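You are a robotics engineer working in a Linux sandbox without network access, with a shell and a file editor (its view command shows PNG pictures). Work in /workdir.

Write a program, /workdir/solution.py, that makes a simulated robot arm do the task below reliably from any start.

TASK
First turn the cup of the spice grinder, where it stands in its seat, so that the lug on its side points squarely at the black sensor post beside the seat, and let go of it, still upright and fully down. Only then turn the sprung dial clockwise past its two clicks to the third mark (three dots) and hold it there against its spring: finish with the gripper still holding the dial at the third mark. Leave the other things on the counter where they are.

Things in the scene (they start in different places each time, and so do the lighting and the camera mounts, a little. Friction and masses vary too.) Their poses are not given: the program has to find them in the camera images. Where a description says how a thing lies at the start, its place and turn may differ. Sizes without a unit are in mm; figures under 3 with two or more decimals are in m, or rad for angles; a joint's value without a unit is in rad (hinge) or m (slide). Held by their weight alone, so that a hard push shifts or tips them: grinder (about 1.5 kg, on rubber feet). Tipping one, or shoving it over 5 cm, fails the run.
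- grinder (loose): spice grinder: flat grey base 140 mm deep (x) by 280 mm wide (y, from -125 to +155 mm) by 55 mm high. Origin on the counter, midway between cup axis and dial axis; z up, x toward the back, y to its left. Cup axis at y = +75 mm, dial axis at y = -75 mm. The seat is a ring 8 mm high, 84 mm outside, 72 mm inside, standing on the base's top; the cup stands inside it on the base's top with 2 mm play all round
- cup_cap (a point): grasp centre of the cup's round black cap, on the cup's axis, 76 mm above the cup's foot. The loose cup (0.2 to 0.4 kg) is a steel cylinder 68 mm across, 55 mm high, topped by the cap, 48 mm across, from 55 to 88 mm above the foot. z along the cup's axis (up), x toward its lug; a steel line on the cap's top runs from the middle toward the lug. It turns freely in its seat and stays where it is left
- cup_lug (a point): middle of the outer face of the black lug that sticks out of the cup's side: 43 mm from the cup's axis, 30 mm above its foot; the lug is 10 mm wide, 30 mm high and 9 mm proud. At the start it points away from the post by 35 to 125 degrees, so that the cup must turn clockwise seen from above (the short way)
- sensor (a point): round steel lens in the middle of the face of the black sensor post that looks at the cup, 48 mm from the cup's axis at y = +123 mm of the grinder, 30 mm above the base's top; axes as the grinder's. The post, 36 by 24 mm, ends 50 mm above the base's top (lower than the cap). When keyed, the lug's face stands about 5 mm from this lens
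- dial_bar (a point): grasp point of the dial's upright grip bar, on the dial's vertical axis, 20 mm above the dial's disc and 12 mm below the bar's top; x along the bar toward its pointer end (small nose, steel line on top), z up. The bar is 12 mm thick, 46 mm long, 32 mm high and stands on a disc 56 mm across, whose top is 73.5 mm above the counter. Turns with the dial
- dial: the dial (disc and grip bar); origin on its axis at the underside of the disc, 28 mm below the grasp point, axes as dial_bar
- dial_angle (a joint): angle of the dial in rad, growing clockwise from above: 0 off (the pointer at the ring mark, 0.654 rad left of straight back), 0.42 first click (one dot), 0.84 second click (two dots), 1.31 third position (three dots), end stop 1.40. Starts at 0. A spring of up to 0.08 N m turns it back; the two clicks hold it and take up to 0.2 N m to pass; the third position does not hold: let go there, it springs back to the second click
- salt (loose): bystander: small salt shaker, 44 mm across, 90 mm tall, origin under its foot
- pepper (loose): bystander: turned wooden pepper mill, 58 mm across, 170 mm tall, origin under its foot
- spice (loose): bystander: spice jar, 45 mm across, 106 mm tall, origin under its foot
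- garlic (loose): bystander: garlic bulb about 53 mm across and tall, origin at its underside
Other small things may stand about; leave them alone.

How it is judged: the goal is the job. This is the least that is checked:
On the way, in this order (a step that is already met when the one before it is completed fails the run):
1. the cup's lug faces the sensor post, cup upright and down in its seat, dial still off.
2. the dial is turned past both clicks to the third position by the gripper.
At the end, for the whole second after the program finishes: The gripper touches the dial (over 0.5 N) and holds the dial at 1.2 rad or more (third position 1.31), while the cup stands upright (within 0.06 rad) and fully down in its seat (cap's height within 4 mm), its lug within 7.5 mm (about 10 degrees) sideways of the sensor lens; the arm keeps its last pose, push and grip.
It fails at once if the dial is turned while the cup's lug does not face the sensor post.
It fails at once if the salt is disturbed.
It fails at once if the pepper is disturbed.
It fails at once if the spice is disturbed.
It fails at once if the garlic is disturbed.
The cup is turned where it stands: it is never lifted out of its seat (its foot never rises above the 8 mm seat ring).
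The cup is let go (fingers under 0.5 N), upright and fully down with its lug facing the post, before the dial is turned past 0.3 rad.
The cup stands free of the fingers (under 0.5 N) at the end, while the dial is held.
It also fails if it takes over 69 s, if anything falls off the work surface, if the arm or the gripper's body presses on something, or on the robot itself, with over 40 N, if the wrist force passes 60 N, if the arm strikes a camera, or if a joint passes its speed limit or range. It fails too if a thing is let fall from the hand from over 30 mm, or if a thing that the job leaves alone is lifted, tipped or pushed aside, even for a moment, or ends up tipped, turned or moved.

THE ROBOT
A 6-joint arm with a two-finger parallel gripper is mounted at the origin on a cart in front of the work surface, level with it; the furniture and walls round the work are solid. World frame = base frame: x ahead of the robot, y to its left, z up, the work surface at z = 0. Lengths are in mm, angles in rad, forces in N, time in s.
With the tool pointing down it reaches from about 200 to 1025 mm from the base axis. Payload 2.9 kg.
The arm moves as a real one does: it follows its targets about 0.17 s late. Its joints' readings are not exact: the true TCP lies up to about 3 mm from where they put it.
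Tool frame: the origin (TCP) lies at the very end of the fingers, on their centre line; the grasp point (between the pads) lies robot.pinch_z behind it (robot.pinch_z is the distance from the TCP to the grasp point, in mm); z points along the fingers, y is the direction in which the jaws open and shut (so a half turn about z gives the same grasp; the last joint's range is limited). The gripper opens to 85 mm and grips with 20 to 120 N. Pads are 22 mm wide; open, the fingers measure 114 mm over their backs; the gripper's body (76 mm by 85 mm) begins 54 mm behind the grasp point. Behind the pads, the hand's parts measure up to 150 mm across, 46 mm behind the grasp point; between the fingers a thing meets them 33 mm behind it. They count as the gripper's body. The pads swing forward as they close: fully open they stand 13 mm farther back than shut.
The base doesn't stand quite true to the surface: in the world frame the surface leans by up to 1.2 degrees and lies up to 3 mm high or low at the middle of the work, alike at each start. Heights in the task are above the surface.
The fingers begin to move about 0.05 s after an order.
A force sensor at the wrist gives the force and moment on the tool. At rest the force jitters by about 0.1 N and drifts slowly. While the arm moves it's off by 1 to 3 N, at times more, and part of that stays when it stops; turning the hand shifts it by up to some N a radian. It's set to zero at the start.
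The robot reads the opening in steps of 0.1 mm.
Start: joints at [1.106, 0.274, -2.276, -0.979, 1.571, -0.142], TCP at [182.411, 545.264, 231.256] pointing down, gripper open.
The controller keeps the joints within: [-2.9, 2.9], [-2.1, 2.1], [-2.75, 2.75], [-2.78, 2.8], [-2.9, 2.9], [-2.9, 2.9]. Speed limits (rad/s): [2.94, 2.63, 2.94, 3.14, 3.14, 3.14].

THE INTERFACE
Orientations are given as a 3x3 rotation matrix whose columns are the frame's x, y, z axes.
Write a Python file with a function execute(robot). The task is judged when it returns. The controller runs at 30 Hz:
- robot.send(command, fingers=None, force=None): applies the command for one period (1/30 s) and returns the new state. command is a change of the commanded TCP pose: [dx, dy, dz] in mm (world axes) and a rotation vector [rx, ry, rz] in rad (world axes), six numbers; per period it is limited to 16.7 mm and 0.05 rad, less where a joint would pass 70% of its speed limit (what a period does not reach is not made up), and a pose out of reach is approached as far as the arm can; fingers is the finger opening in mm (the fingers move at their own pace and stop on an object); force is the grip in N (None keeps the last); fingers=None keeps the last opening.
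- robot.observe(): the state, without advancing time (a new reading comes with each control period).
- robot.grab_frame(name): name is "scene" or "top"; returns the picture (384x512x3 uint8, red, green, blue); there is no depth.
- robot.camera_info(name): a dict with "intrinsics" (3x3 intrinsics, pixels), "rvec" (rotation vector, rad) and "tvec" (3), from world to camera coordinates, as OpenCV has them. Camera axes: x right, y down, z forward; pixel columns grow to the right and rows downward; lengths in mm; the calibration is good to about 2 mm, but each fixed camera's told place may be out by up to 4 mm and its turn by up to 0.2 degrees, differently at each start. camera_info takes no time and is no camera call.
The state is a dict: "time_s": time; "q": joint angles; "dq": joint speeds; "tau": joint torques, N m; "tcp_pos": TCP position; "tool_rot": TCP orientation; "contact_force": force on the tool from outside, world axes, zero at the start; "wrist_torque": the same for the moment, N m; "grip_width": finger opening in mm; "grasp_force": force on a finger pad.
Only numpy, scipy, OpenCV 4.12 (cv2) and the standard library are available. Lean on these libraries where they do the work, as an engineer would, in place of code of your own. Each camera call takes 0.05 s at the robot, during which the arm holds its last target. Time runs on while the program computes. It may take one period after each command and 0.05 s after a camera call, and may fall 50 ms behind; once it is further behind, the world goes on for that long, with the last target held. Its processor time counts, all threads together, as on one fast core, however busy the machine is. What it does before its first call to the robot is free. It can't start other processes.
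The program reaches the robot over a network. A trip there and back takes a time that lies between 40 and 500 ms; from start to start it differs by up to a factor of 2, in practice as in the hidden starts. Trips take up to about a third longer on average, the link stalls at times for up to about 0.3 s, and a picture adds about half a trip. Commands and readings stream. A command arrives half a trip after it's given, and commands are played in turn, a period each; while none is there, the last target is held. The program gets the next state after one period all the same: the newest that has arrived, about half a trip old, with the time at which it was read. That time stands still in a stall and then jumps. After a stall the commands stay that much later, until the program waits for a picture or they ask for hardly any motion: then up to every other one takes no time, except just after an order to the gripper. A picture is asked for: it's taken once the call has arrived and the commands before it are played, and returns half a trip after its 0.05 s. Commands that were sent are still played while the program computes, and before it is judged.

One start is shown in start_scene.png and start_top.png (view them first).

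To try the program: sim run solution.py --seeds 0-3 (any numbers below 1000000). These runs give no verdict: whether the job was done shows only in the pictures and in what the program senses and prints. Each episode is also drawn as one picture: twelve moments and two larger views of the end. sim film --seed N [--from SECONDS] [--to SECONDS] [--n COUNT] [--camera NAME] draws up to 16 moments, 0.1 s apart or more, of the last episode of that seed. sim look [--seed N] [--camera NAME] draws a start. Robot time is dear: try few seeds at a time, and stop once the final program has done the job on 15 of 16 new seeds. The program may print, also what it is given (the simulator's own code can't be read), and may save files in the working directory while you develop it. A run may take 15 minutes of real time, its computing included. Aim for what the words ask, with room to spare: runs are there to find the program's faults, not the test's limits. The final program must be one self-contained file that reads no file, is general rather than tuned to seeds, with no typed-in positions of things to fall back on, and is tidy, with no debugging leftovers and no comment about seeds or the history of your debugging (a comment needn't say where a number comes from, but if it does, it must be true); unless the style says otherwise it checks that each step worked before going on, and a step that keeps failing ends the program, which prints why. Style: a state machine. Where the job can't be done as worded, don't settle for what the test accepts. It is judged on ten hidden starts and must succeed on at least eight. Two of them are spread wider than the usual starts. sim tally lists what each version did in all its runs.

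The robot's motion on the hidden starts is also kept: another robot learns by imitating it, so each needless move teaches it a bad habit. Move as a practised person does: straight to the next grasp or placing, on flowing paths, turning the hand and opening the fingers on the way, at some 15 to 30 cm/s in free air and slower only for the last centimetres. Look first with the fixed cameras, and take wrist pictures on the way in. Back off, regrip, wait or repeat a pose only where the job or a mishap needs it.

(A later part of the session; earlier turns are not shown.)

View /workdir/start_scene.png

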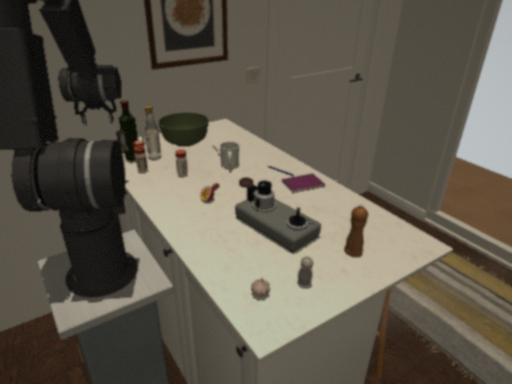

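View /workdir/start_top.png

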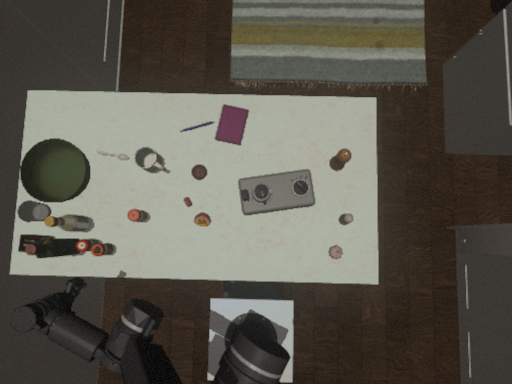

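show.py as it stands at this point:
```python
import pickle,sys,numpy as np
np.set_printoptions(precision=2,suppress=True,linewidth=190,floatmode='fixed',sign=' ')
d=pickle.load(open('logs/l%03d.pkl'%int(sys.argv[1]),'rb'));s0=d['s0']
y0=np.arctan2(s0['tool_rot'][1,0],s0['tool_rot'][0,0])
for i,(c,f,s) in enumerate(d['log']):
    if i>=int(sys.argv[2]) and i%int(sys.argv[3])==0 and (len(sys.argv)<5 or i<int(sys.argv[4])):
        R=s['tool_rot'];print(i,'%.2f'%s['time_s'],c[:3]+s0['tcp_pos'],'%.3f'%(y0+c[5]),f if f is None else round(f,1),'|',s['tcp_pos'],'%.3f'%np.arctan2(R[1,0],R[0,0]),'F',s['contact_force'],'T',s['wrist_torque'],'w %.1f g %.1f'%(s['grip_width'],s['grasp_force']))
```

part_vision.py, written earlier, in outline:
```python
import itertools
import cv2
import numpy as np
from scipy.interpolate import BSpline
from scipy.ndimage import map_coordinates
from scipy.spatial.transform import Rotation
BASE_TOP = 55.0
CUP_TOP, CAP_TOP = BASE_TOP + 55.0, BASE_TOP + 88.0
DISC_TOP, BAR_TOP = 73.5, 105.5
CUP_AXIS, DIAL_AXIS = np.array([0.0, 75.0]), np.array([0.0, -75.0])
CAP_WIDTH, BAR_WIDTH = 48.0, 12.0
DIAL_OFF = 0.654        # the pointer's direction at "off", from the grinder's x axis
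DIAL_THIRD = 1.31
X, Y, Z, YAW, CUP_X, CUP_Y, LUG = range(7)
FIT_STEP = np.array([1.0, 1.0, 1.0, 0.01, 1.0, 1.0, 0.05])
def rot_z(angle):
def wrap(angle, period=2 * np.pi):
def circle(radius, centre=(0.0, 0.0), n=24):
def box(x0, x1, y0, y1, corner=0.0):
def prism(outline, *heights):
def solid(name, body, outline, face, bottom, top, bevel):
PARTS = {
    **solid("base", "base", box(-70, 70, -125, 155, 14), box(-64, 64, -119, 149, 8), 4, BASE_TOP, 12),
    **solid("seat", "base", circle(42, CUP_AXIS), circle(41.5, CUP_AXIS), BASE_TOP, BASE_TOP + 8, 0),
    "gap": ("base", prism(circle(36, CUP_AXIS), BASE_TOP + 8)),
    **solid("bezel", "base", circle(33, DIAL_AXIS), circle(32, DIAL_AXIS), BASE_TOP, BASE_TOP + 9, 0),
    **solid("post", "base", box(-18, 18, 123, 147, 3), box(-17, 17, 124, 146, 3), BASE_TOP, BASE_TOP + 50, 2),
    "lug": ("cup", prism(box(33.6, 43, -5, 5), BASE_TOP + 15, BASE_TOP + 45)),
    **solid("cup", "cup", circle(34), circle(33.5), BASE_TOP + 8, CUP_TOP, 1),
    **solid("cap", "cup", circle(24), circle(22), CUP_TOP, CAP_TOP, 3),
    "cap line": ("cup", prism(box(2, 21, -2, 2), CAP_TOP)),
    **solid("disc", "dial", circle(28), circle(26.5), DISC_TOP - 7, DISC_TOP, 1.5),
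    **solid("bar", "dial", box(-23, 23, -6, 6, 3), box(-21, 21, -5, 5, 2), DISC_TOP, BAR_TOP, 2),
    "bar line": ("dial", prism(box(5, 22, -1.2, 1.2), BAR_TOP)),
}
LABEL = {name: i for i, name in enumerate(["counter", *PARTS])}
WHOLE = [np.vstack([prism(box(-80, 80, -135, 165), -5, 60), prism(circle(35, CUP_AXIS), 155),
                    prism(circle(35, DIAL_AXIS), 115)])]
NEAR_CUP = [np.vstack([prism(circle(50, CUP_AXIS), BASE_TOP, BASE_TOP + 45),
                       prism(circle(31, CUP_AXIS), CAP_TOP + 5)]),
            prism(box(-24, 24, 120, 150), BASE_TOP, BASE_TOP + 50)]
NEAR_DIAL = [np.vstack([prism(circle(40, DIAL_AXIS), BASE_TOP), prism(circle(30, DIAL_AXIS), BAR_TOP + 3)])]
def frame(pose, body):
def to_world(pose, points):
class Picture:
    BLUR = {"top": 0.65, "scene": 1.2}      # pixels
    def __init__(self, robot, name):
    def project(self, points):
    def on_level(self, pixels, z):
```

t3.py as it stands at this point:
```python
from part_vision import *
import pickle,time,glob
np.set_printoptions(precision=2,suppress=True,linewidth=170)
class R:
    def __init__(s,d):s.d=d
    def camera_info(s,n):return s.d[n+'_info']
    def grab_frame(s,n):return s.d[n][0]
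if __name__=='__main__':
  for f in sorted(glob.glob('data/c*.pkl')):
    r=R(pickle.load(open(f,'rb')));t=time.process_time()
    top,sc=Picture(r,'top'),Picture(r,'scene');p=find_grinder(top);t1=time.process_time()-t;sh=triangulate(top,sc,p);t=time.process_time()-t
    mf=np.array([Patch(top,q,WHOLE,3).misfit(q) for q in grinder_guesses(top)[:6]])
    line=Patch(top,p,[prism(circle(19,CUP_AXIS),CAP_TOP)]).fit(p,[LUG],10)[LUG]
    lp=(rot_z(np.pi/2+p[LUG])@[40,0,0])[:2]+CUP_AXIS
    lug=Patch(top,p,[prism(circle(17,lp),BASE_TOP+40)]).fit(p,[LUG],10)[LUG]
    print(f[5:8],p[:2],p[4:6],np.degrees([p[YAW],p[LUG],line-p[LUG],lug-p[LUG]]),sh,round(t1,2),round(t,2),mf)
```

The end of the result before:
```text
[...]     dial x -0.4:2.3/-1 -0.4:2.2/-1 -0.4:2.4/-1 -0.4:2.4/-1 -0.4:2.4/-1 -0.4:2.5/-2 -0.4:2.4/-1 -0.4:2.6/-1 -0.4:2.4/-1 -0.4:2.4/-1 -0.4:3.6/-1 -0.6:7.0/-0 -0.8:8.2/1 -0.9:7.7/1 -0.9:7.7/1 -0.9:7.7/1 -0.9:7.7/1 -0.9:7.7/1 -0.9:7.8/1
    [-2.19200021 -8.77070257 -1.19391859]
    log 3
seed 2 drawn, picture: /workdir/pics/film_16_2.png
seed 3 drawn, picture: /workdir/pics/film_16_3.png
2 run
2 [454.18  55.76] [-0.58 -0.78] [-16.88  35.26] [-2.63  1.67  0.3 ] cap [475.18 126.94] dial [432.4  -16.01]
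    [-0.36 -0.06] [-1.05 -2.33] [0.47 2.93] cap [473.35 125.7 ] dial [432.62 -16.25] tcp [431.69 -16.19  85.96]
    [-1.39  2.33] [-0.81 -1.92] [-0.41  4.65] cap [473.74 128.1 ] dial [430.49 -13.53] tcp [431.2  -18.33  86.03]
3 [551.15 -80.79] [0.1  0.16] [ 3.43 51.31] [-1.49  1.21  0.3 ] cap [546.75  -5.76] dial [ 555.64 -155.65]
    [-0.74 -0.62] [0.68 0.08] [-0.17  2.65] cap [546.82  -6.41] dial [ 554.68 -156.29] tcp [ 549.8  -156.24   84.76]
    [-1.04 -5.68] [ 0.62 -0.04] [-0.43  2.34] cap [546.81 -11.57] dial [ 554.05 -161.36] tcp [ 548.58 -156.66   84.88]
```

```bash
cd /workdir; python3 show.py 2 60 8 | cut -c1-135
```

```text
64 2.80 [ 468.00  126.67  190.74] 0.975 72 | [ 437.28  165.34  206.70] 0.978 F [-0.92 -0.89 -2.47] T [-0.04 -0.01 -0.02] w 72.0 g 0.0
72 3.07 [ 468.04  126.61  153.86] 0.975 72 | [ 462.98  130.46  196.25] 0.971 F [-0.24 -0.67  0.21] T [-0.03 -0.03  0.01] w 72.0 g 0.0
80 3.33 [ 468.04  126.61  123.73] 0.975 72 | [ 473.88  127.63  170.44] 0.974 F [ 1.39 -1.51  0.83] T [ 0.01  0.00 -0.00] w 72.0 g 0.0
88 3.60 [ 468.04  126.61  120.30] 0.975 None | [ 470.29  127.12  130.73] 0.975 F [-0.13 -0.48  0.17] T [ 0.00 -0.00  0.00] w 72.0 g 0.0
96 3.87 [ 468.04  126.61  120.30] 0.975 None | [ 469.52  127.00  122.81] 0.975 F [-0.15 -0.30  0.67] T [ 0.00  0.01  0.01] w 72.0 g 0.0
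104 4.13 [ 468.04  126.61  120.30] 0.975 0 | [ 468.92  126.87  121.98] 0.975 F [-0.14 -0.48  0.41] T [ 0.00  0.01 -0.00] w 72.0 g 0.0
112 4.40 [ 468.04  126.61  120.30] 0.975 0 | [ 468.35  126.78  120.94] 0.975 F [ 0.31 -0.17  0.21] T [ 0.00 -0.00  0.01] w 60.3 g 0.0
120 4.67 [ 468.04  126.61  120.30] 0.975 0 | [ 468.56  126.75  121.13] 0.975 F [-0.15 -1.01  4.40] T [-0.11  0.19  0.05] w 47.1 g 27.6
128 4.93 [ 468.65  126.21  120.30] 0.975 None | [ 468.56  126.79  121.14] 0.975 F [ 0.14 -1.83  4.53] T [-0.26  0.06  0.05] w 47.1 g 27
136 5.20 [ 469.85  125.39  120.30] 0.975 None | [ 468.59  126.67  121.12] 0.974 F [-0.51 -0.35  3.00] T [ 0.03  0.28  0.02] w 47.1 g 27
144 5.47 [ 471.05  124.57  120.30] 0.975 None | [ 468.81  126.02  121.12] 0.974 F [-0.53  0.97  2.24] T [ 0.28  0.20 -0.02] w 47.1 g 27
152 5.73 [ 470.45  124.98  120.30] 0.975 None | [ 469.12  125.35  120.95] 0.976 F [-4.90  3.32 20.91] T [ 0.92  1.15  0.02] w 47.1 g 29
160 6.00 [ 469.25  125.80  120.30] 0.975 None | [ 469.41  125.18  120.95] 0.975 F [-4.86  3.05 19.64] T [ 0.81  1.10  0.01] w 47.1 g 29
168 6.27 [ 468.04  126.61  120.30] 0.975 None | [ 469.42  125.18  120.95] 0.975 F [-4.77  2.96 19.81] T [ 0.84  1.13  0.02] w 47.1 g 29
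176 6.53 [ 466.84  127.43  120.30] 0.975 None | [ 469.42  125.17  120.95] 0.975 F [-4.75  2.98 19.77] T [ 0.81  1.10  0.02] w 47.1 g 29
184 6.80 [ 465.64  128.25  120.30] 0.975 None | [ 469.47  125.16  121.02] 0.975 F [-3.23  1.00 11.51] T [ 0.41  0.83  0.00] w 47.1 g 28
192 7.07 [ 465.03  128.65  120.30] 0.975 None | [ 468.56  125.35  121.07] 0.976 F [ 2.37 -1.88  8.41] T [-0.26 -0.43 -0.01] w 47.1 g 28
200 7.33 [ 466.24  127.84  120.30] 0.975 None | [ 467.71  125.93  121.09] 0.977 F [ 3.18 -2.49  8.20] T [-0.44 -0.71 -0.02] w 47.1 g 28
208 7.60 [ 467.44  127.02  120.30] 0.975 None | [ 467.72  125.93  121.09] 0.977 F [ 3.02 -2.41  8.39] T [-0.44 -0.71 -0.03] w 47.1 g 28
216 7.87 [ 468.04  126.61  120.30] 0.975 None | [ 467.72  125.93  121.09] 0.977 F [ 2.99 -2.37  8.37] T [-0.44 -0.72 -0.00] w 47.1 g 28
224 8.13 [ 468.04  126.61  120.30] 0.975 None | [ 467.72  125.93  121.09] 0.977 F [ 3.11 -2.49  8.34] T [-0.45 -0.71 -0.01] w 47.1 g 28
232 8.40 [ 468.04  126.61  120.30] 0.975 None | [ 467.72  125.93  121.09] 0.977 F [ 3.20 -2.45  8.31] T [-0.45 -0.71 -0.01] w 47.1 g 28
240 8.67 [ 468.66  127.52  120.30] 0.975 None | [ 467.72  125.93  121.09] 0.977 F [ 3.18 -2.59  8.37] T [-0.44 -0.70 -0.02] w 47.1 g 28
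248 8.93 [ 469.47  128.72  120.30] 0.975 None | [ 467.70  125.93  121.06] 0.977 F [ 4.40 -2.64 11.79] T [-0.49 -0.94  0.00] w 47.1 g 28
256 9.20 [ 470.29  129.92  120.30] 0.975 None | [ 468.39  126.02  120.93] 0.977 F [-6.46 -1.91 22.44] T [-0.11  1.34  0.01] w 47.1 g 29
264 9.47 [ 469.47  128.72  120.30] 0.975 None | [ 469.39  126.53  120.95] 0.977 F [-4.17 -4.10 19.02] T [-0.54  0.88  0.02] w 47.1 g 29
272 9.73 [ 468.66  127.52  120.30] 0.975 None | [ 469.44  126.56  120.96] 0.977 F [-4.44 -4.15 18.51] T [-0.50  0.89  0.03] w 47.1 g 29
280 10.00 [ 467.84  126.31  120.30] 0.975 None | [ 469.44  126.56  120.95] 0.977 F [-4.31 -4.01 18.64] T [-0.50  0.87  0.03] w 47.1 g 2
288 10.27 [ 467.02  125.11  120.30] 0.975 None | [ 469.44  126.56  120.96] 0.977 F [-4.22 -4.12 18.48] T [-0.51  0.88  0.02] w 47.1 g 2
296 10.53 [ 466.21  123.91  120.30] 0.975 None | [ 468.92  126.07  121.07] 0.976 F [ 1.73  1.97  8.56] T [ 0.51 -0.29 -0.02] w 47.1 g 2
304 10.80 [ 466.21  123.91  120.30] 0.975 None | [ 468.10  124.89  121.08] 0.975 F [ 1.82  2.24  9.39] T [ 0.59 -0.23 -0.06] w 47.1 g 2
312 11.07 [ 467.02  125.11  120.30] 0.975 None | [ 467.72  124.34  121.08] 0.975 F [ 2.23  2.32  9.69] T [ 0.64 -0.31 -0.04] w 47.1 g 2
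320 11.33 [ 467.84  126.31  120.30] 0.975 None | [ 467.72  124.34  121.08] 0.975 F [ 2.32  2.61  9.54] T [ 0.66 -0.32 -0.02] w 47.1 g 2
328 11.60 [ 468.04  126.61  120.30] 0.975 None | [ 467.72  124.34  121.08] 0.975 F [ 2.25  2.38  9.73] T [ 0.67 -0.32 -0.04] w 47.1 g 2
336 11.87 [ 468.04  126.61  120.30] 0.975 None | [ 467.72  124.34  121.08] 0.975 F [ 2.55  2.50  9.67] T [ 0.67 -0.30 -0.05] w 47.1 g 2
344 12.13 [ 468.04  126.61  120.30] 0.975 None | [ 467.72  124.34  121.08] 0.975 F [ 2.35  2.40  9.59] T [ 0.65 -0.30 -0.04] w 47.1 g 2
352 12.40 [ 468.04  126.61  120.30] 0.952 None | [ 467.72  124.34  121.08] 0.975 F [ 2.45  2.28  9.74] T [ 0.64 -0.31 -0.03] w 47.1 g 2
360 12.67 [ 468.04  126.61  120.30] 0.891 None | [ 467.71  124.31  121.07] 0.960 F [ 2.25 -0.81  8.24] T [ 0.06 -0.37  0.08] w 47.1 g 2
368 12.93 [ 468.04  126.61  120.30] 0.803 None | [ 467.72  124.31  121.07] 0.907 F [ 2.96 -0.79  7.57] T [-0.02 -0.57  0.09] w 47.1 g 2
376 13.20 [ 468.04  126.61  120.30] 0.700 None | [ 467.72  124.30  121.07] 0.824 F [ 3.68 -1.63  6.34] T [-0.26 -0.72  0.06] w 47.1 g 2
384 13.47 [ 468.04  126.61  120.30] 0.594 None | [ 467.71  124.31  121.07] 0.724 F [ 2.21 -0.37  7.27] T [-0.17 -0.54  0.05] w 47.1 g 2
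392 13.73 [ 468.04  126.61  120.30] 0.496 None | [ 467.71  124.31  121.07] 0.619 F [ 1.75 -0.26  7.75] T [-0.19 -0.52  0.06] w 47.1 g 2
400 14.00 [ 468.04  126.61  120.30] 0.417 None | [ 467.74  124.31  121.09] 0.519 F [ 2.06 -0.80  9.50] T [-0.30 -0.69  0.06] w 47.1 g 2
408 14.27 [ 468.04  126.61  120.30] 0.369 None | [ 467.74  124.30  121.09] 0.436 F [ 2.15 -0.02 10.66] T [-0.37 -0.67  0.07] w 47.1 g 2
416 14.53 [ 468.04  126.61  120.30] 0.359 None | [ 467.75  124.30  121.10] 0.382 F [ 2.23 -0.78 11.22] T [-0.44 -0.69  0.08] w 47.1 g 2
424 14.80 [ 468.04  126.61  120.30] 0.359 70 | [ 467.75  124.30  121.10] 0.364 F [ 2.68 -0.65 11.85] T [-0.47 -0.74  0.09] w 47.1 g 28.
432 15.07 [ 468.04  126.61  120.30] 0.359 70 | [ 467.21  124.27  120.40] 0.362 F [-0.77 -0.18  0.24] T [ 0.01  0.01  0.02] w 59.0 g 0.0
440 15.33 [ 467.26  124.00  138.29] 0.359 70 | [ 467.21  126.17  119.94] 0.360 F [-0.44  0.23  0.51] T [ 0.01 -0.01 -0.00] w 69.9 g 0.0
448 15.60 [ 453.88   79.30  170.50] 0.359 70 | [ 463.40  126.25  126.08] 0.360 F [-0.88 -0.46 -0.13] T [ 0.04 -0.02  0.00] w 69.9 g 0.0
456 15.87 [ 433.33   10.63  168.43] 0.359 36 | [ 462.98   94.29  167.14] 0.362 F [-0.02  0.61  1.84] T [ 0.02 -0.02 -0.00] w 63.0 g 0.0
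464 16.13 [425.26 -16.34 141.81] 0.359 36 | [ 441.32   27.31  170.37] 0.359 F [-2.01 -0.24 -0.99] T [-0.02  0.02 -0.01] w 36.0 g 0.0
472 16.40 [425.26 -16.34  98.48] 0.359 36 | [432.55 -11.09 153.04] 0.355 F [ 0.55 -1.47  0.38] T [-0.02  0.04 -0.02] w 36.0 g 0.0
480 16.67 [425.26 -16.34  84.30] 0.359 None | [435.20 -13.89 108.55] 0.358 F [-0.45 -0.01 -2.30] T [ 0.02 -0.01  0.00] w 36.0 g 0.0
488 16.93 [425.26 -16.34  84.30] 0.359 None | [434.17 -13.77  86.79] 0.360 F [-0.43 -0.95  0.25] T [-0.01 -0.01  0.00] w 36.0 g 0.0
496 17.76 [425.26 -16.34  84.30] 0.359 0 | [431.65 -16.18  85.95] 0.359 F [ 0.18 -0.30 -0.29] T [ 0.01 -0.01  0.00] w 32.5 g 0.0
504 18.02 [425.26 -16.34  84.30] 0.359 0 | [431.57 -16.06  86.03] 0.359 F [  0.79  11.52   6.84] T [ 2.29 -0.20 -0.01] w 11.0 g 43.9
512 18.29 [425.33 -16.51  84.30] 0.359 None | [431.57 -16.06  86.03] 0.359 F [  0.79  11.46   6.85] T [ 2.29 -0.19 -0.04] w 11.0 g 43.9
520 18.56 [425.58 -17.19  84.30] 0.359 None | [431.57 -16.06  86.03] 0.359 F [  0.80  11.45   6.76] T [ 2.29 -0.20 -0.01] w 11.0 g 43.9
528 18.82 [425.84 -17.87  84.30] 0.359 None | [431.57 -16.06  86.03] 0.361 F [  0.89  11.85   6.91] T [ 2.33 -0.16 -0.03] w 11.0 g 43.9
536 19.09 [425.84 -17.87  84.30] 0.359 None | [431.55 -16.71  86.03] 0.360 F [  1.13  13.05   6.68] T [ 2.62 -0.29 -0.03] w 11.0 g 43.9
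544 19.36 [425.58 -17.19  84.30] 0.359 None | [431.54 -16.99  86.03] 0.360 F [  1.30  14.40   6.85] T [ 2.84 -0.32 -0.03] w 11.0 g 43.9
552 19.62 [425.33 -16.51  84.30] 0.359 None | [431.53 -16.99  86.03] 0.361 F [  1.15  14.32   6.73] T [ 2.82 -0.32 -0.04] w 11.0 g 43.9
560 19.89 [425.07 -15.83  84.30] 0.359 None | [431.54 -17.00  86.03] 0.360 F [  1.20  14.34   6.79] T [ 2.83 -0.31 -0.03] w 11.0 g 43.9
568 20.16 [424.82 -15.15  84.30] 0.359 None | [431.54 -16.99  86.04] 0.360 F [  1.15  14.47   6.24] T [ 2.83 -0.26 -0.03] w 11.0 g 43.8
576 20.43 [424.56 -14.47  84.30] 0.359 None | [431.58 -17.05  86.09] 0.360 F [-0.28  9.31  1.93] T [ 1.77  0.00 -0.02] w 11.0 g 43.1
584 20.69 [424.82 -15.15  84.30] 0.359 None | [431.58 -17.05  86.09] 0.360 F [-0.33  9.25  1.57] T [ 1.74  0.00 -0.01] w 11.0 g 43.1
592 20.96 [425.07 -15.83  84.30] 0.359 None | [431.58 -17.05  86.09] 0.360 F [-0.19  9.01  1.79] T [ 1.77  0.00 -0.01] w 11.0 g 43.1
600 21.23 [425.26 -16.34  84.30] 0.359 None | [431.57 -17.05  86.09] 0.360 F [-0.39  9.02  1.74] T [ 1.76 -0.01 -0.00] w 11.0 g 43.1
608 21.49 [425.26 -16.34  84.30] 0.359 None | [431.58 -17.05  86.09] 0.360 F [-0.21  9.15  1.61] T [ 1.76  0.01 -0.01] w 11.0 g 43.1
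616 21.76 [425.26 -16.34  84.30] 0.359 None | [431.58 -17.05  86.09] 0.360 F [-0.16  9.33  1.67] T [ 1.76 -0.01 -0.02] w 11.0 g 43.1
624 22.02 [425.60 -16.21  84.30] 0.359 None | [431.58 -17.05  86.09] 0.360 F [-0.43  9.03  1.81] T [ 1.78  0.01 -0.00] w 11.0 g 43.1
632 22.29 [426.29 -15.96  84.30] 0.359 None | [431.58 -17.05  86.09] 0.360 F [-0.19  9.36  1.74] T [ 1.76  0.02 -0.00] w 11.0 g 43.1
640 22.56 [426.97 -15.70  84.30] 0.359 None | [431.53 -17.04  86.03] 0.360 F [ 1.63  8.59  7.69] T [ 1.68 -0.36 -0.02] w 11.0 g 44.0
648 22.82 [426.63 -15.83  84.30] 0.359 None | [431.45 -17.03  85.90] 0.360 F [  5.65   7.67  19.90] T [ 1.50 -1.13 -0.01] w 11.0 g 45.7
656 23.09 [425.94 -16.08  84.30] 0.359 None | [431.44 -17.02  85.88] 0.360 F [  5.93   7.52  21.19] T [ 1.46 -1.20 -0.02] w 11.0 g 45.8
664 23.36 [425.26 -16.34  84.30] 0.359 None | [431.44 -17.02  85.88] 0.360 F [  5.86   7.63  21.27] T [ 1.45 -1.21 -0.02] w 11.0 g 45.8
672 23.62 [424.58 -16.59  84.30] 0.359 None | [431.44 -17.03  85.89] 0.360 F [  5.80   7.49  21.20] T [ 1.43 -1.20  0.00] w 11.0 g 45.8
680 23.89 [423.90 -16.85  84.30] 0.359 None | [431.53 -17.04  86.03] 0.360 F [ 1.48  8.62  8.24] T [ 1.73 -0.34 -0.01] w 11.0 g 43.9
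688 24.16 [423.56 -16.98  84.30] 0.359 None | [431.55 -17.04  86.05] 0.360 F [ 0.87  8.96  6.49] T [ 1.76 -0.22 -0.01] w 11.0 g 43.7
696 24.43 [424.24 -16.72  84.30] 0.359 None | [431.55 -17.04  86.05] 0.360 F [ 0.84  8.90  6.50] T [ 1.76 -0.23 -0.01] w 11.0 g 43.7
704 24.69 [424.92 -16.47  84.30] 0.359 None | [431.55 -17.04  86.05] 0.360 F [ 0.97  8.82  6.52] T [ 1.76 -0.24 -0.00] w 11.0 g 43.7
712 24.96 [425.26 -16.34  84.30] 0.359 None | [431.55 -17.04  86.05] 0.360 F [ 1.03  8.82  6.30] T [ 1.75 -0.25 -0.01] w 11.0 g 43.7
720 25.23 [425.26 -16.34  84.30] 0.359 None | [431.50 -17.04  85.98] 0.360 F [  2.65   8.52  12.19] T [ 1.63 -0.62  0.01] w 11.0 g 44.4
728 25.49 [425.26 -16.34  84.30] 0.359 None | [431.51 -17.04  85.98] 0.360 F [  2.78   8.25  12.23] T [ 1.63 -0.62 -0.01] w 11.0 g 44.4
736 25.76 [425.26 -16.34  84.30] 0.321 None | [431.50 -17.04  85.98] 0.360 F [  2.86   8.36  12.29] T [ 1.62 -0.62 -0.00] w 11.0 g 44.4
744 26.02 [425.26 -16.34  84.30] 0.173 None | [431.51 -17.07  85.99] 0.334 F [  3.56   5.04  11.99] T [ 0.98 -0.76  0.07] w 11.0 g 44.5
752 26.29 [425.26 -16.34  84.30] -0.051 None | [431.52 -17.36  86.02] 0.207 F [ 7.67 -4.41  9.00] T [-0.89 -1.69  0.08] w 11.0 g 44.2
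760 26.56 [425.26 -16.34  84.30] -0.312 None | [431.41 -17.92  86.03] -0.001 F [  7.91 -12.75  10.30] T [-2.53 -1.64  0.05] w 11.0 g 44
768 26.82 [425.26 -16.34  84.30] -0.571 None | [431.25 -18.34  86.00] -0.254 F [ -1.51 -17.68  14.74] T [-3.51  0.21  0.17] w 11.0 g 44
776 27.09 [425.26 -16.34  84.30] -0.788 None | [431.18 -18.37  85.98] -0.512 F [ -7.60 -16.77  14.99] T [-3.60  1.44  0.12] w 11.0 g 45
784 27.36 [425.26 -16.34  84.30] -0.924 None | [431.16 -18.36  85.97] -0.737 F [-10.93 -15.61  16.34] T [-3.46  2.07  0.13] w 11.0 g 45
792 27.62 [425.26 -16.34  84.30] -0.951 None | [431.14 -18.35  85.97] -0.889 F [-12.35 -16.16  17.49] T [-3.29  2.46  0.16] w 11.0 g 45
800 27.89 [425.26 -16.34  84.30] -0.951 None | [431.21 -18.32  86.03] -0.938 F [-10.15 -11.06  11.34] T [-2.35  2.01  0.12] w 11.0 g 44
808 28.16 [425.26 -16.34  84.30] -0.951 None | [431.20 -18.33  86.03] -0.942 F [-10.60 -11.30  10.82] T [-2.42  2.08  0.13] w 11.0 g 44
```

```bash
cd /workdir; python3 -c "
import pickle,numpy as np
np.set_printoptions(precision=4,suppress=True,linewidth=190)
for k,r in ((2,list(range(60,130,8))+list(range(432,520,4))+[640,680]),(3,range(450,530,8))):
  d=pickle.load(open('logs/l%03d.pkl'%k,'rb'))
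  for i in r:
    c,f,s=d['log'][i];print(i,s['q'],s['tau'].round(1),(s['tcp_pos']-c[:3]-d['s0']['tcp_pos']).round(1),s['tool_rot'][:2,2])
"
```

View /workdir/pics/film_16_2.png

```text
60 [ 0.2575  0.149  -2.5873 -1.1712  1.5708 -0.7321] [-21.9  43.4  43.  -13.3   0.4  -2.3] [-43.2  59.   14.7] [0.0054 0.0014]
68 [ 0.1334  0.2059 -2.5649 -1.2041  1.5708 -0.8388] [ -5.1  26.7  28.5 -13.4   0.4  -1.9] [-14.9  16.5  24.2] [0.0041 0.0005]
76 [ 0.0972  0.2819 -2.5573 -1.2812  1.5708 -0.8758] [-13.3  98.4 -12.7 -16.8   0.7  -1.8] [ 1.9  1.1 52.7] [0.0127 0.0012]
84 [ 0.096   0.4429 -2.5831 -1.4636  1.5708 -0.8788] [-15.3 -24.2  -2.1 -13.4   0.7  -1.8] [ 3.1  0.6 26. ] [0.0084 0.0008]
92 [ 0.0958  0.5314 -2.5928 -1.5562  1.5708 -0.879 ] [-15.5 -39.3  -9.8 -12.3   0.9  -1.8] [1.8 0.4 3.3] [0.0029 0.0003]
100 [ 0.0957  0.5367 -2.5958 -1.567   1.5708 -0.8791] [-16.   10.1  -9.9 -12.7   1.4  -1.8] [1.4 0.3 2.6] [0.0053 0.0005]
108 [ 0.0956  0.5402 -2.5964 -1.5677  1.5708 -0.8791] [-15.9   3.7 -10.1 -12.8   1.8  -1.9] [0.5 0.2 0.9] [0.0018 0.0002]
116 [ 0.0955  0.5408 -2.5965 -1.5686  1.5708 -0.8792] [-15.3   6.5 -10.4 -11.3   2.3  -1.9] [0.5 0.1 0.8] [0.0021 0.0002]
124 [ 0.0954  0.5408 -2.5965 -1.5686  1.5708 -0.8792] [-15.5   8.7 -10.8 -11.3   2.7  -1.9] [0.5 0.1 0.8] [0.0021 0.0002]
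432 [ 0.0897  0.5414 -2.6007 -1.571   1.5725 -0.272 ] [17.4  5.6 19.2 -0.1  0.9  2. ] [-0.8 -2.3  0.1] [-0.0005  0.0017]
436 [ 0.0911  0.5423 -2.6006 -1.5698  1.5725 -0.2681] [16.8  3.6 27.2 -0.   0.4  1.9] [-1.4 -1.6 -4. ] [-0.0025  0.0015]
440 [ 0.0937  0.5423 -2.5987 -1.5689  1.5725 -0.2661] [ 15.2 -10.9  23.    0.6  -0.1   1.8] [ -0.1   2.2 -18.4] [-0.0015  0.0016]
444 [ 0.0949  0.5402 -2.5967 -1.5554  1.5725 -0.2652] [  14.  -188.4   23.9    2.3   -0.6    1.8] [  2.7  17.  -40.4] [-0.0108  0.0007]
448 [ 0.0946  0.5    -2.5951 -1.5065  1.5725 -0.2652] [ -29.5 -197.6   21.8    2.4   -0.7   -0.7] [  9.5  47.  -44.4] [-0.0178  0.0001]
452 [ 0.0771  0.4205 -2.5951 -1.4379  1.5726 -0.2838] [ -44.3 -103.6  -18.    -0.1   -0.7   -2.3] [ 21.   73.7 -24.8] [-0.007   0.0012]
456 [ 0.0267  0.3462 -2.6109 -1.395   1.5726 -0.3356] [-38.6 -25.3 -24.1  -1.3  -0.6  -2.4] [29.6 83.7 -1.3] [0.0087 0.002 ]
460 [-0.046   0.3078 -2.647  -1.3897  1.5725 -0.407 ] [-29.9 -21.   -9.9 -13.6  -0.6  -2.4] [25.3 72.6 14. ] [0.0057 0.0015]
464 [-0.1245  0.3022 -2.6837 -1.4181  1.5725 -0.4837] [-13.6  63.2  -6.2 -15.6  -0.5  -2.1] [16.1 43.6 28.6] [0.0031 0.0014]
468 [-0.1873  0.3268 -2.7142 -1.484   1.5725 -0.5437] [  2.9 132.5  -5.1 -15.6  -0.5  -1.8] [10.2 17.2 50.2] [ 0.0139 -0.0009]
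472 [-0.2161  0.4001 -2.7338 -1.5764  1.5725 -0.5709] [ -1.4 125.6  -0.4 -16.4  -0.6  -1.8] [ 7.3  5.3 54.6] [ 0.0134 -0.0011]
476 [-0.2211  0.5125 -2.7388 -1.6908  1.5725 -0.5775] [-13.3  50.1 -11.4 -14.4  -0.7  -1.8] [ 9.8  2.5 44.2] [ 0.0105 -0.0006]
480 [-0.2212  0.6251 -2.7396 -1.7943  1.5725 -0.5787] [-13.9 -42.4 -15.8 -13.3  -0.8  -1.9] [ 9.9  2.4 24.2] [0.0007 0.0016]
484 [-0.2212  0.7008 -2.7403 -1.8662  1.5725 -0.5789] [-13.7 -55.4 -16.6 -12.1  -0.9  -1.9] [9.2 2.6 9.1] [-0.0036  0.0026]
488 [-0.2214  0.7362 -2.7407 -1.9019  1.5725 -0.5811] [-18.2 -54.8 -22.6 -12.3  -1.3  -1.8] [8.9 2.6 2.5] [-0.0037  0.0026]
492 [-0.2274  0.747  -2.7481 -1.9212  1.571  -0.5865] [-15.8   1.8 -18.5 -12.7  -2.4  -1.9] [6.4 0.1 1.7] [-0.003   0.0009]
496 [-0.2274  0.7471 -2.7482 -1.9213  1.571  -0.5866] [-15.8   2.4 -18.6 -12.7  -2.5  -1.8] [6.4 0.2 1.6] [-0.003   0.0009]
500 [-0.2274  0.7472 -2.7483 -1.9214  1.5711 -0.5867] [-15.8   2.2 -18.6 -12.8  -2.6  -1.9] [6.4 0.2 1.6] [-0.0031  0.0011]
504 [-0.2274  0.7471 -2.7486 -1.922   1.5713 -0.5867] [-15.8   2.6 -17.3 -11.9  -2.6  -1.9] [6.3 0.3 1.7] [-0.0028  0.0011]
508 [-0.2274  0.7471 -2.7486 -1.922   1.5713 -0.5867] [-15.8   2.6 -17.2 -11.8  -2.6  -1.9] [6.3 0.3 1.7] [-0.0028  0.0011]
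512 [-0.2274  0.7471 -2.7486 -1.922   1.5713 -0.5867] [-15.8   2.7 -17.3 -11.8  -2.7  -1.8] [6.2 0.5 1.7] [-0.0028  0.0011]
516 [-0.2274  0.7471 -2.7486 -1.922   1.5713 -0.5867] [-16.    2.6 -17.2 -11.8  -2.7  -1.8] [6.1 0.8 1.7] [-0.0028  0.0011]
640 [-0.2296  0.7471 -2.7486 -1.922   1.5712 -0.5901] [  2.8 -27.6   1.    1.3  -2.7   0.2] [ 4.6 -1.3  1.7] [-0.0028  0.0011]
680 [-0.2296  0.7471 -2.7486 -1.922   1.5712 -0.5901] [ -9.3   1.6 -17.7 -10.8  -2.7  -0.7] [ 7.6 -0.2  1.7] [-0.0028  0.0011]
450 [-0.1684  0.557  -2.4455 -1.4322  1.5763 -0.8853] [13.8 -0.1 12.5 -0.3 -1.   2. ] [-0.7 -1.3  0.1] [0.0014 0.0053]
458 [-0.1655  0.557  -2.4455 -1.4301  1.5739 -0.8795] [ 15.5 -16.5  23.5   0.5  -2.1   1.8] [ -1.5   4.7 -23.6] [-0.001   0.0033]
466 [-0.1642  0.5281 -2.4406 -1.3806  1.5725 -0.8787] [ -25.9 -183.1   32.6    2.4   -2.2   -0.2] [ -7.4  59.4 -46.7] [-0.0168  0.0045]
474 [-0.2243  0.4178 -2.4125 -1.2565  1.5725 -0.9405] [-33.6 -26.7  34.1  -0.1  -2.2  -2.3] [-5.5 95.5 -3.1] [-0.0024  0.0023]
482 [-0.3436  0.4102 -2.3721 -1.2185  1.5725 -1.0565] [-11.8  64.2  31.4  -1.7  -2.1  -2. ] [-0.6 47.  36.8] [ 0.0072 -0.0008]
490 [-0.4101  0.4863 -2.3516 -1.2708  1.5725 -1.121 ] [ -4.4  53.2  17.2 -15.7  -2.3  -1.8] [ 1.4  6.2 55.3] [0.0041 0.0001]
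498 [-0.4152  0.6149 -2.3519 -1.4005  1.5725 -1.1281] [-15.1 -30.7  -8.1 -13.1  -2.3  -1.8] [ 4.7  1.6 24.5] [ 0.0048 -0.0002]
506 [-0.417   0.6781 -2.3568 -1.4647  1.5725 -1.1314] [-15.6 -38.   -7.1 -12.6  -2.6  -1.9] [2.1 1.6 2.6] [0.0012 0.0013]
514 [-0.4202  0.6842 -2.3607 -1.4747  1.5712 -1.134 ] [-15.7  -5.7  -8.1 -12.7  -1.3  -1.8] [0.1 0.2 0.5] [0.0007 0.0002]
522 [-0.4202  0.6842 -2.3609 -1.4751  1.5713 -1.1341] [-15.7  -5.7  -7.5 -12.2  -1.1  -1.8] [0.1 0.2 0.5] [0.001  0.0001]
```

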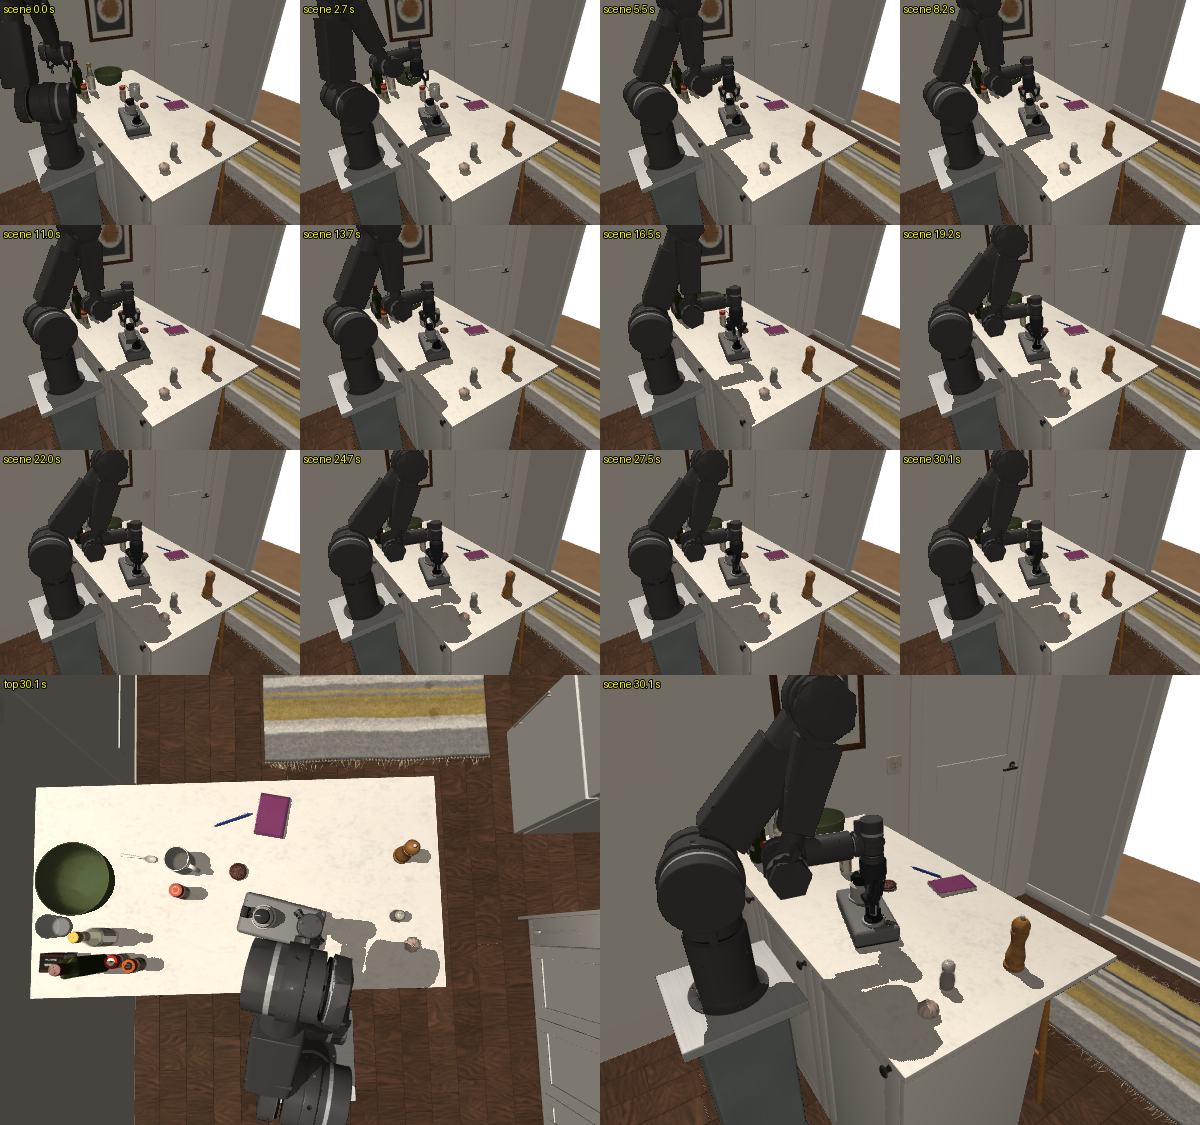

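```bash
cd /workdir; cat > kin.py <<'E'
import pickle,numpy as np
from scipy.optimize import least_squares
from scipy.spatial.transform import Rotation as Ro
np.set_printoptions(precision=2,suppress=True,linewidth=170)
S=[s for k in range(4) for c,f,s in pickle.load(open('logs/l%03d.pkl'%k,'rb'))['log'][::3]]
q=np.array([s['q'] for s in S]);P=np.array([s['tcp_pos'] for s in S]);Z=np.array([s['tool_rot'][:,2] for s in S])
er=np.c_[np.cos(q[:,0]),np.sin(q[:,0]),0*q[:,0]];et=np.c_[-er[:,1],er[:,0],0*q[:,0]];ez=np.array([0,0,1.])+0*er
d=lambda a:er*np.sin(a)[:,None]+ez*np.cos(a)[:,None]
a2=q[:,1];a3=a2-q[:,2];a4=a3+q[:,3]
B=[ez,er,et,d(a2),d(a2+np.pi/2),d(a3),d(a3+np.pi/2),d(a4),Z]
for idx in (range(9),[0,1,2,3,5,7,8],[0,2,3,5,7,8]):
  A=np.stack([B[i].ravel() for i in idx],1);x=np.linalg.lstsq(A,P.ravel(),rcond=None)[0];print(x,np.abs(A@x-P.ravel()).max())
print(a4.mean())
E
python3 kin.py
cat > disc.py <<'E'
from part_vision import *
import pickle,sys
from t3 import R
np.set_printoptions(precision=2,suppress=True,linewidth=170)
def disc(top,c,r):
    a=circle(1,n=48);g=np.mgrid[-10:10.1:.5,-10:10.1:.5].reshape(2,-1).T
    L=np.log(top.grey+10)
    f=lambda rr:map_coordinates(L,top.project(prism((g[:,None]+rr*a).reshape(-1,2),0)+c).T[::-1],order=1).reshape(len(g),-1)
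    s=np.sqrt(np.abs(f(r+1.5)-f(r-1.5))).mean(1);return g[s.argmax()],s.max()
for k in sys.argv[1:]:
    d=pickle.load(open('logs/l%03d.pkl'%int(k),'rb'))
    for n,i,im in d['pics'][2:]:
        if n=='top':
            t=Picture(R({n+'_info':d[n+'_info'],n:[im]}),n);st=d['log'][min(i+1,len(d['log'])-1)][2]
            print(k,[disc(t,st['tcp_pos']-295*st['tool_rot'][:,2],r) for r in(28,29,30,31)])
E
python3 disc.py 0 1 2 3
```

```text
[321.53   0.    81.52 458.04  -0.   366.68  -0.   240.66 226.9 ] 1.0231815394945443e-12
[321.53   0.    81.52 458.04 366.68 240.66 226.9 ] 9.094947017729282e-13
[321.53  81.52 458.04 366.68 240.66 226.9 ] 9.094947017729282e-13
1.569584410425731
0 [(array([3.5, 0.5]), np.float32(0.4787093)), (array([3.5, 1. ]), np.float32(0.55679435)), (array([3., 1.]), np.float32(0.5778833)), (array([2., 1.]), np.float32(0.5452457))]
0 [(array([3.5, 0.5]), np.float32(0.49079755)), (array([3., 1.]), np.float32(0.55648154)), (array([3. , 1.5]), np.float32(0.57001156)), (array([2.5, 0.5]), np.float32(0.54542494))]
1 [(array([5.5, 2.5]), np.float32(0.47388098)), (array([5.5, 3.5]), np.float32(0.54629517)), (array([4.5, 3.5]), np.float32(0.5895438)), (array([4. , 2.5]), np.float32(0.6075745))]
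1 [(array([5.5, 2. ]), np.float32(0.48263255)), (array([5.5, 2. ]), np.float32(0.56255704)), (array([4.5, 2. ]), np.float32(0.6001947)), (array([4., 3.]), np.float32(0.60172755))]
2 [(array([ 4. , -0.5]), np.float32(0.34492692)), (array([6.5, 2.5]), np.float32(0.38386178)), (array([6., 3.]), np.float32(0.42878225)), (array([5.5, 4.5]), np.float32(0.44697106))]
2 [(array([ 0. , -2.5]), np.float32(0.35714796)), (array([3.5, 2.5]), np.float32(0.38444433)), (array([4., 2.]), np.float32(0.39403605)), (array([2.5, 5. ]), np.float32(0.41676006))]
3 [(array([ 1.5, -3. ]), np.float32(0.48896515)), (array([ 1.5, -2.5]), np.float32(0.5691405)), (array([ 1., -2.]), np.float32(0.60924524)), (array([ 2. , -1.5]), np.float32(0.5996731))]
3 [(array([ 1., -3.]), np.float32(0.49065432)), (array([ 0.5, -2.5]), np.float32(0.5660791)), (array([ 0.5, -2. ]), np.float32(0.5915152)), (array([ 1., -1.]), np.float32(0.6009662))]
```

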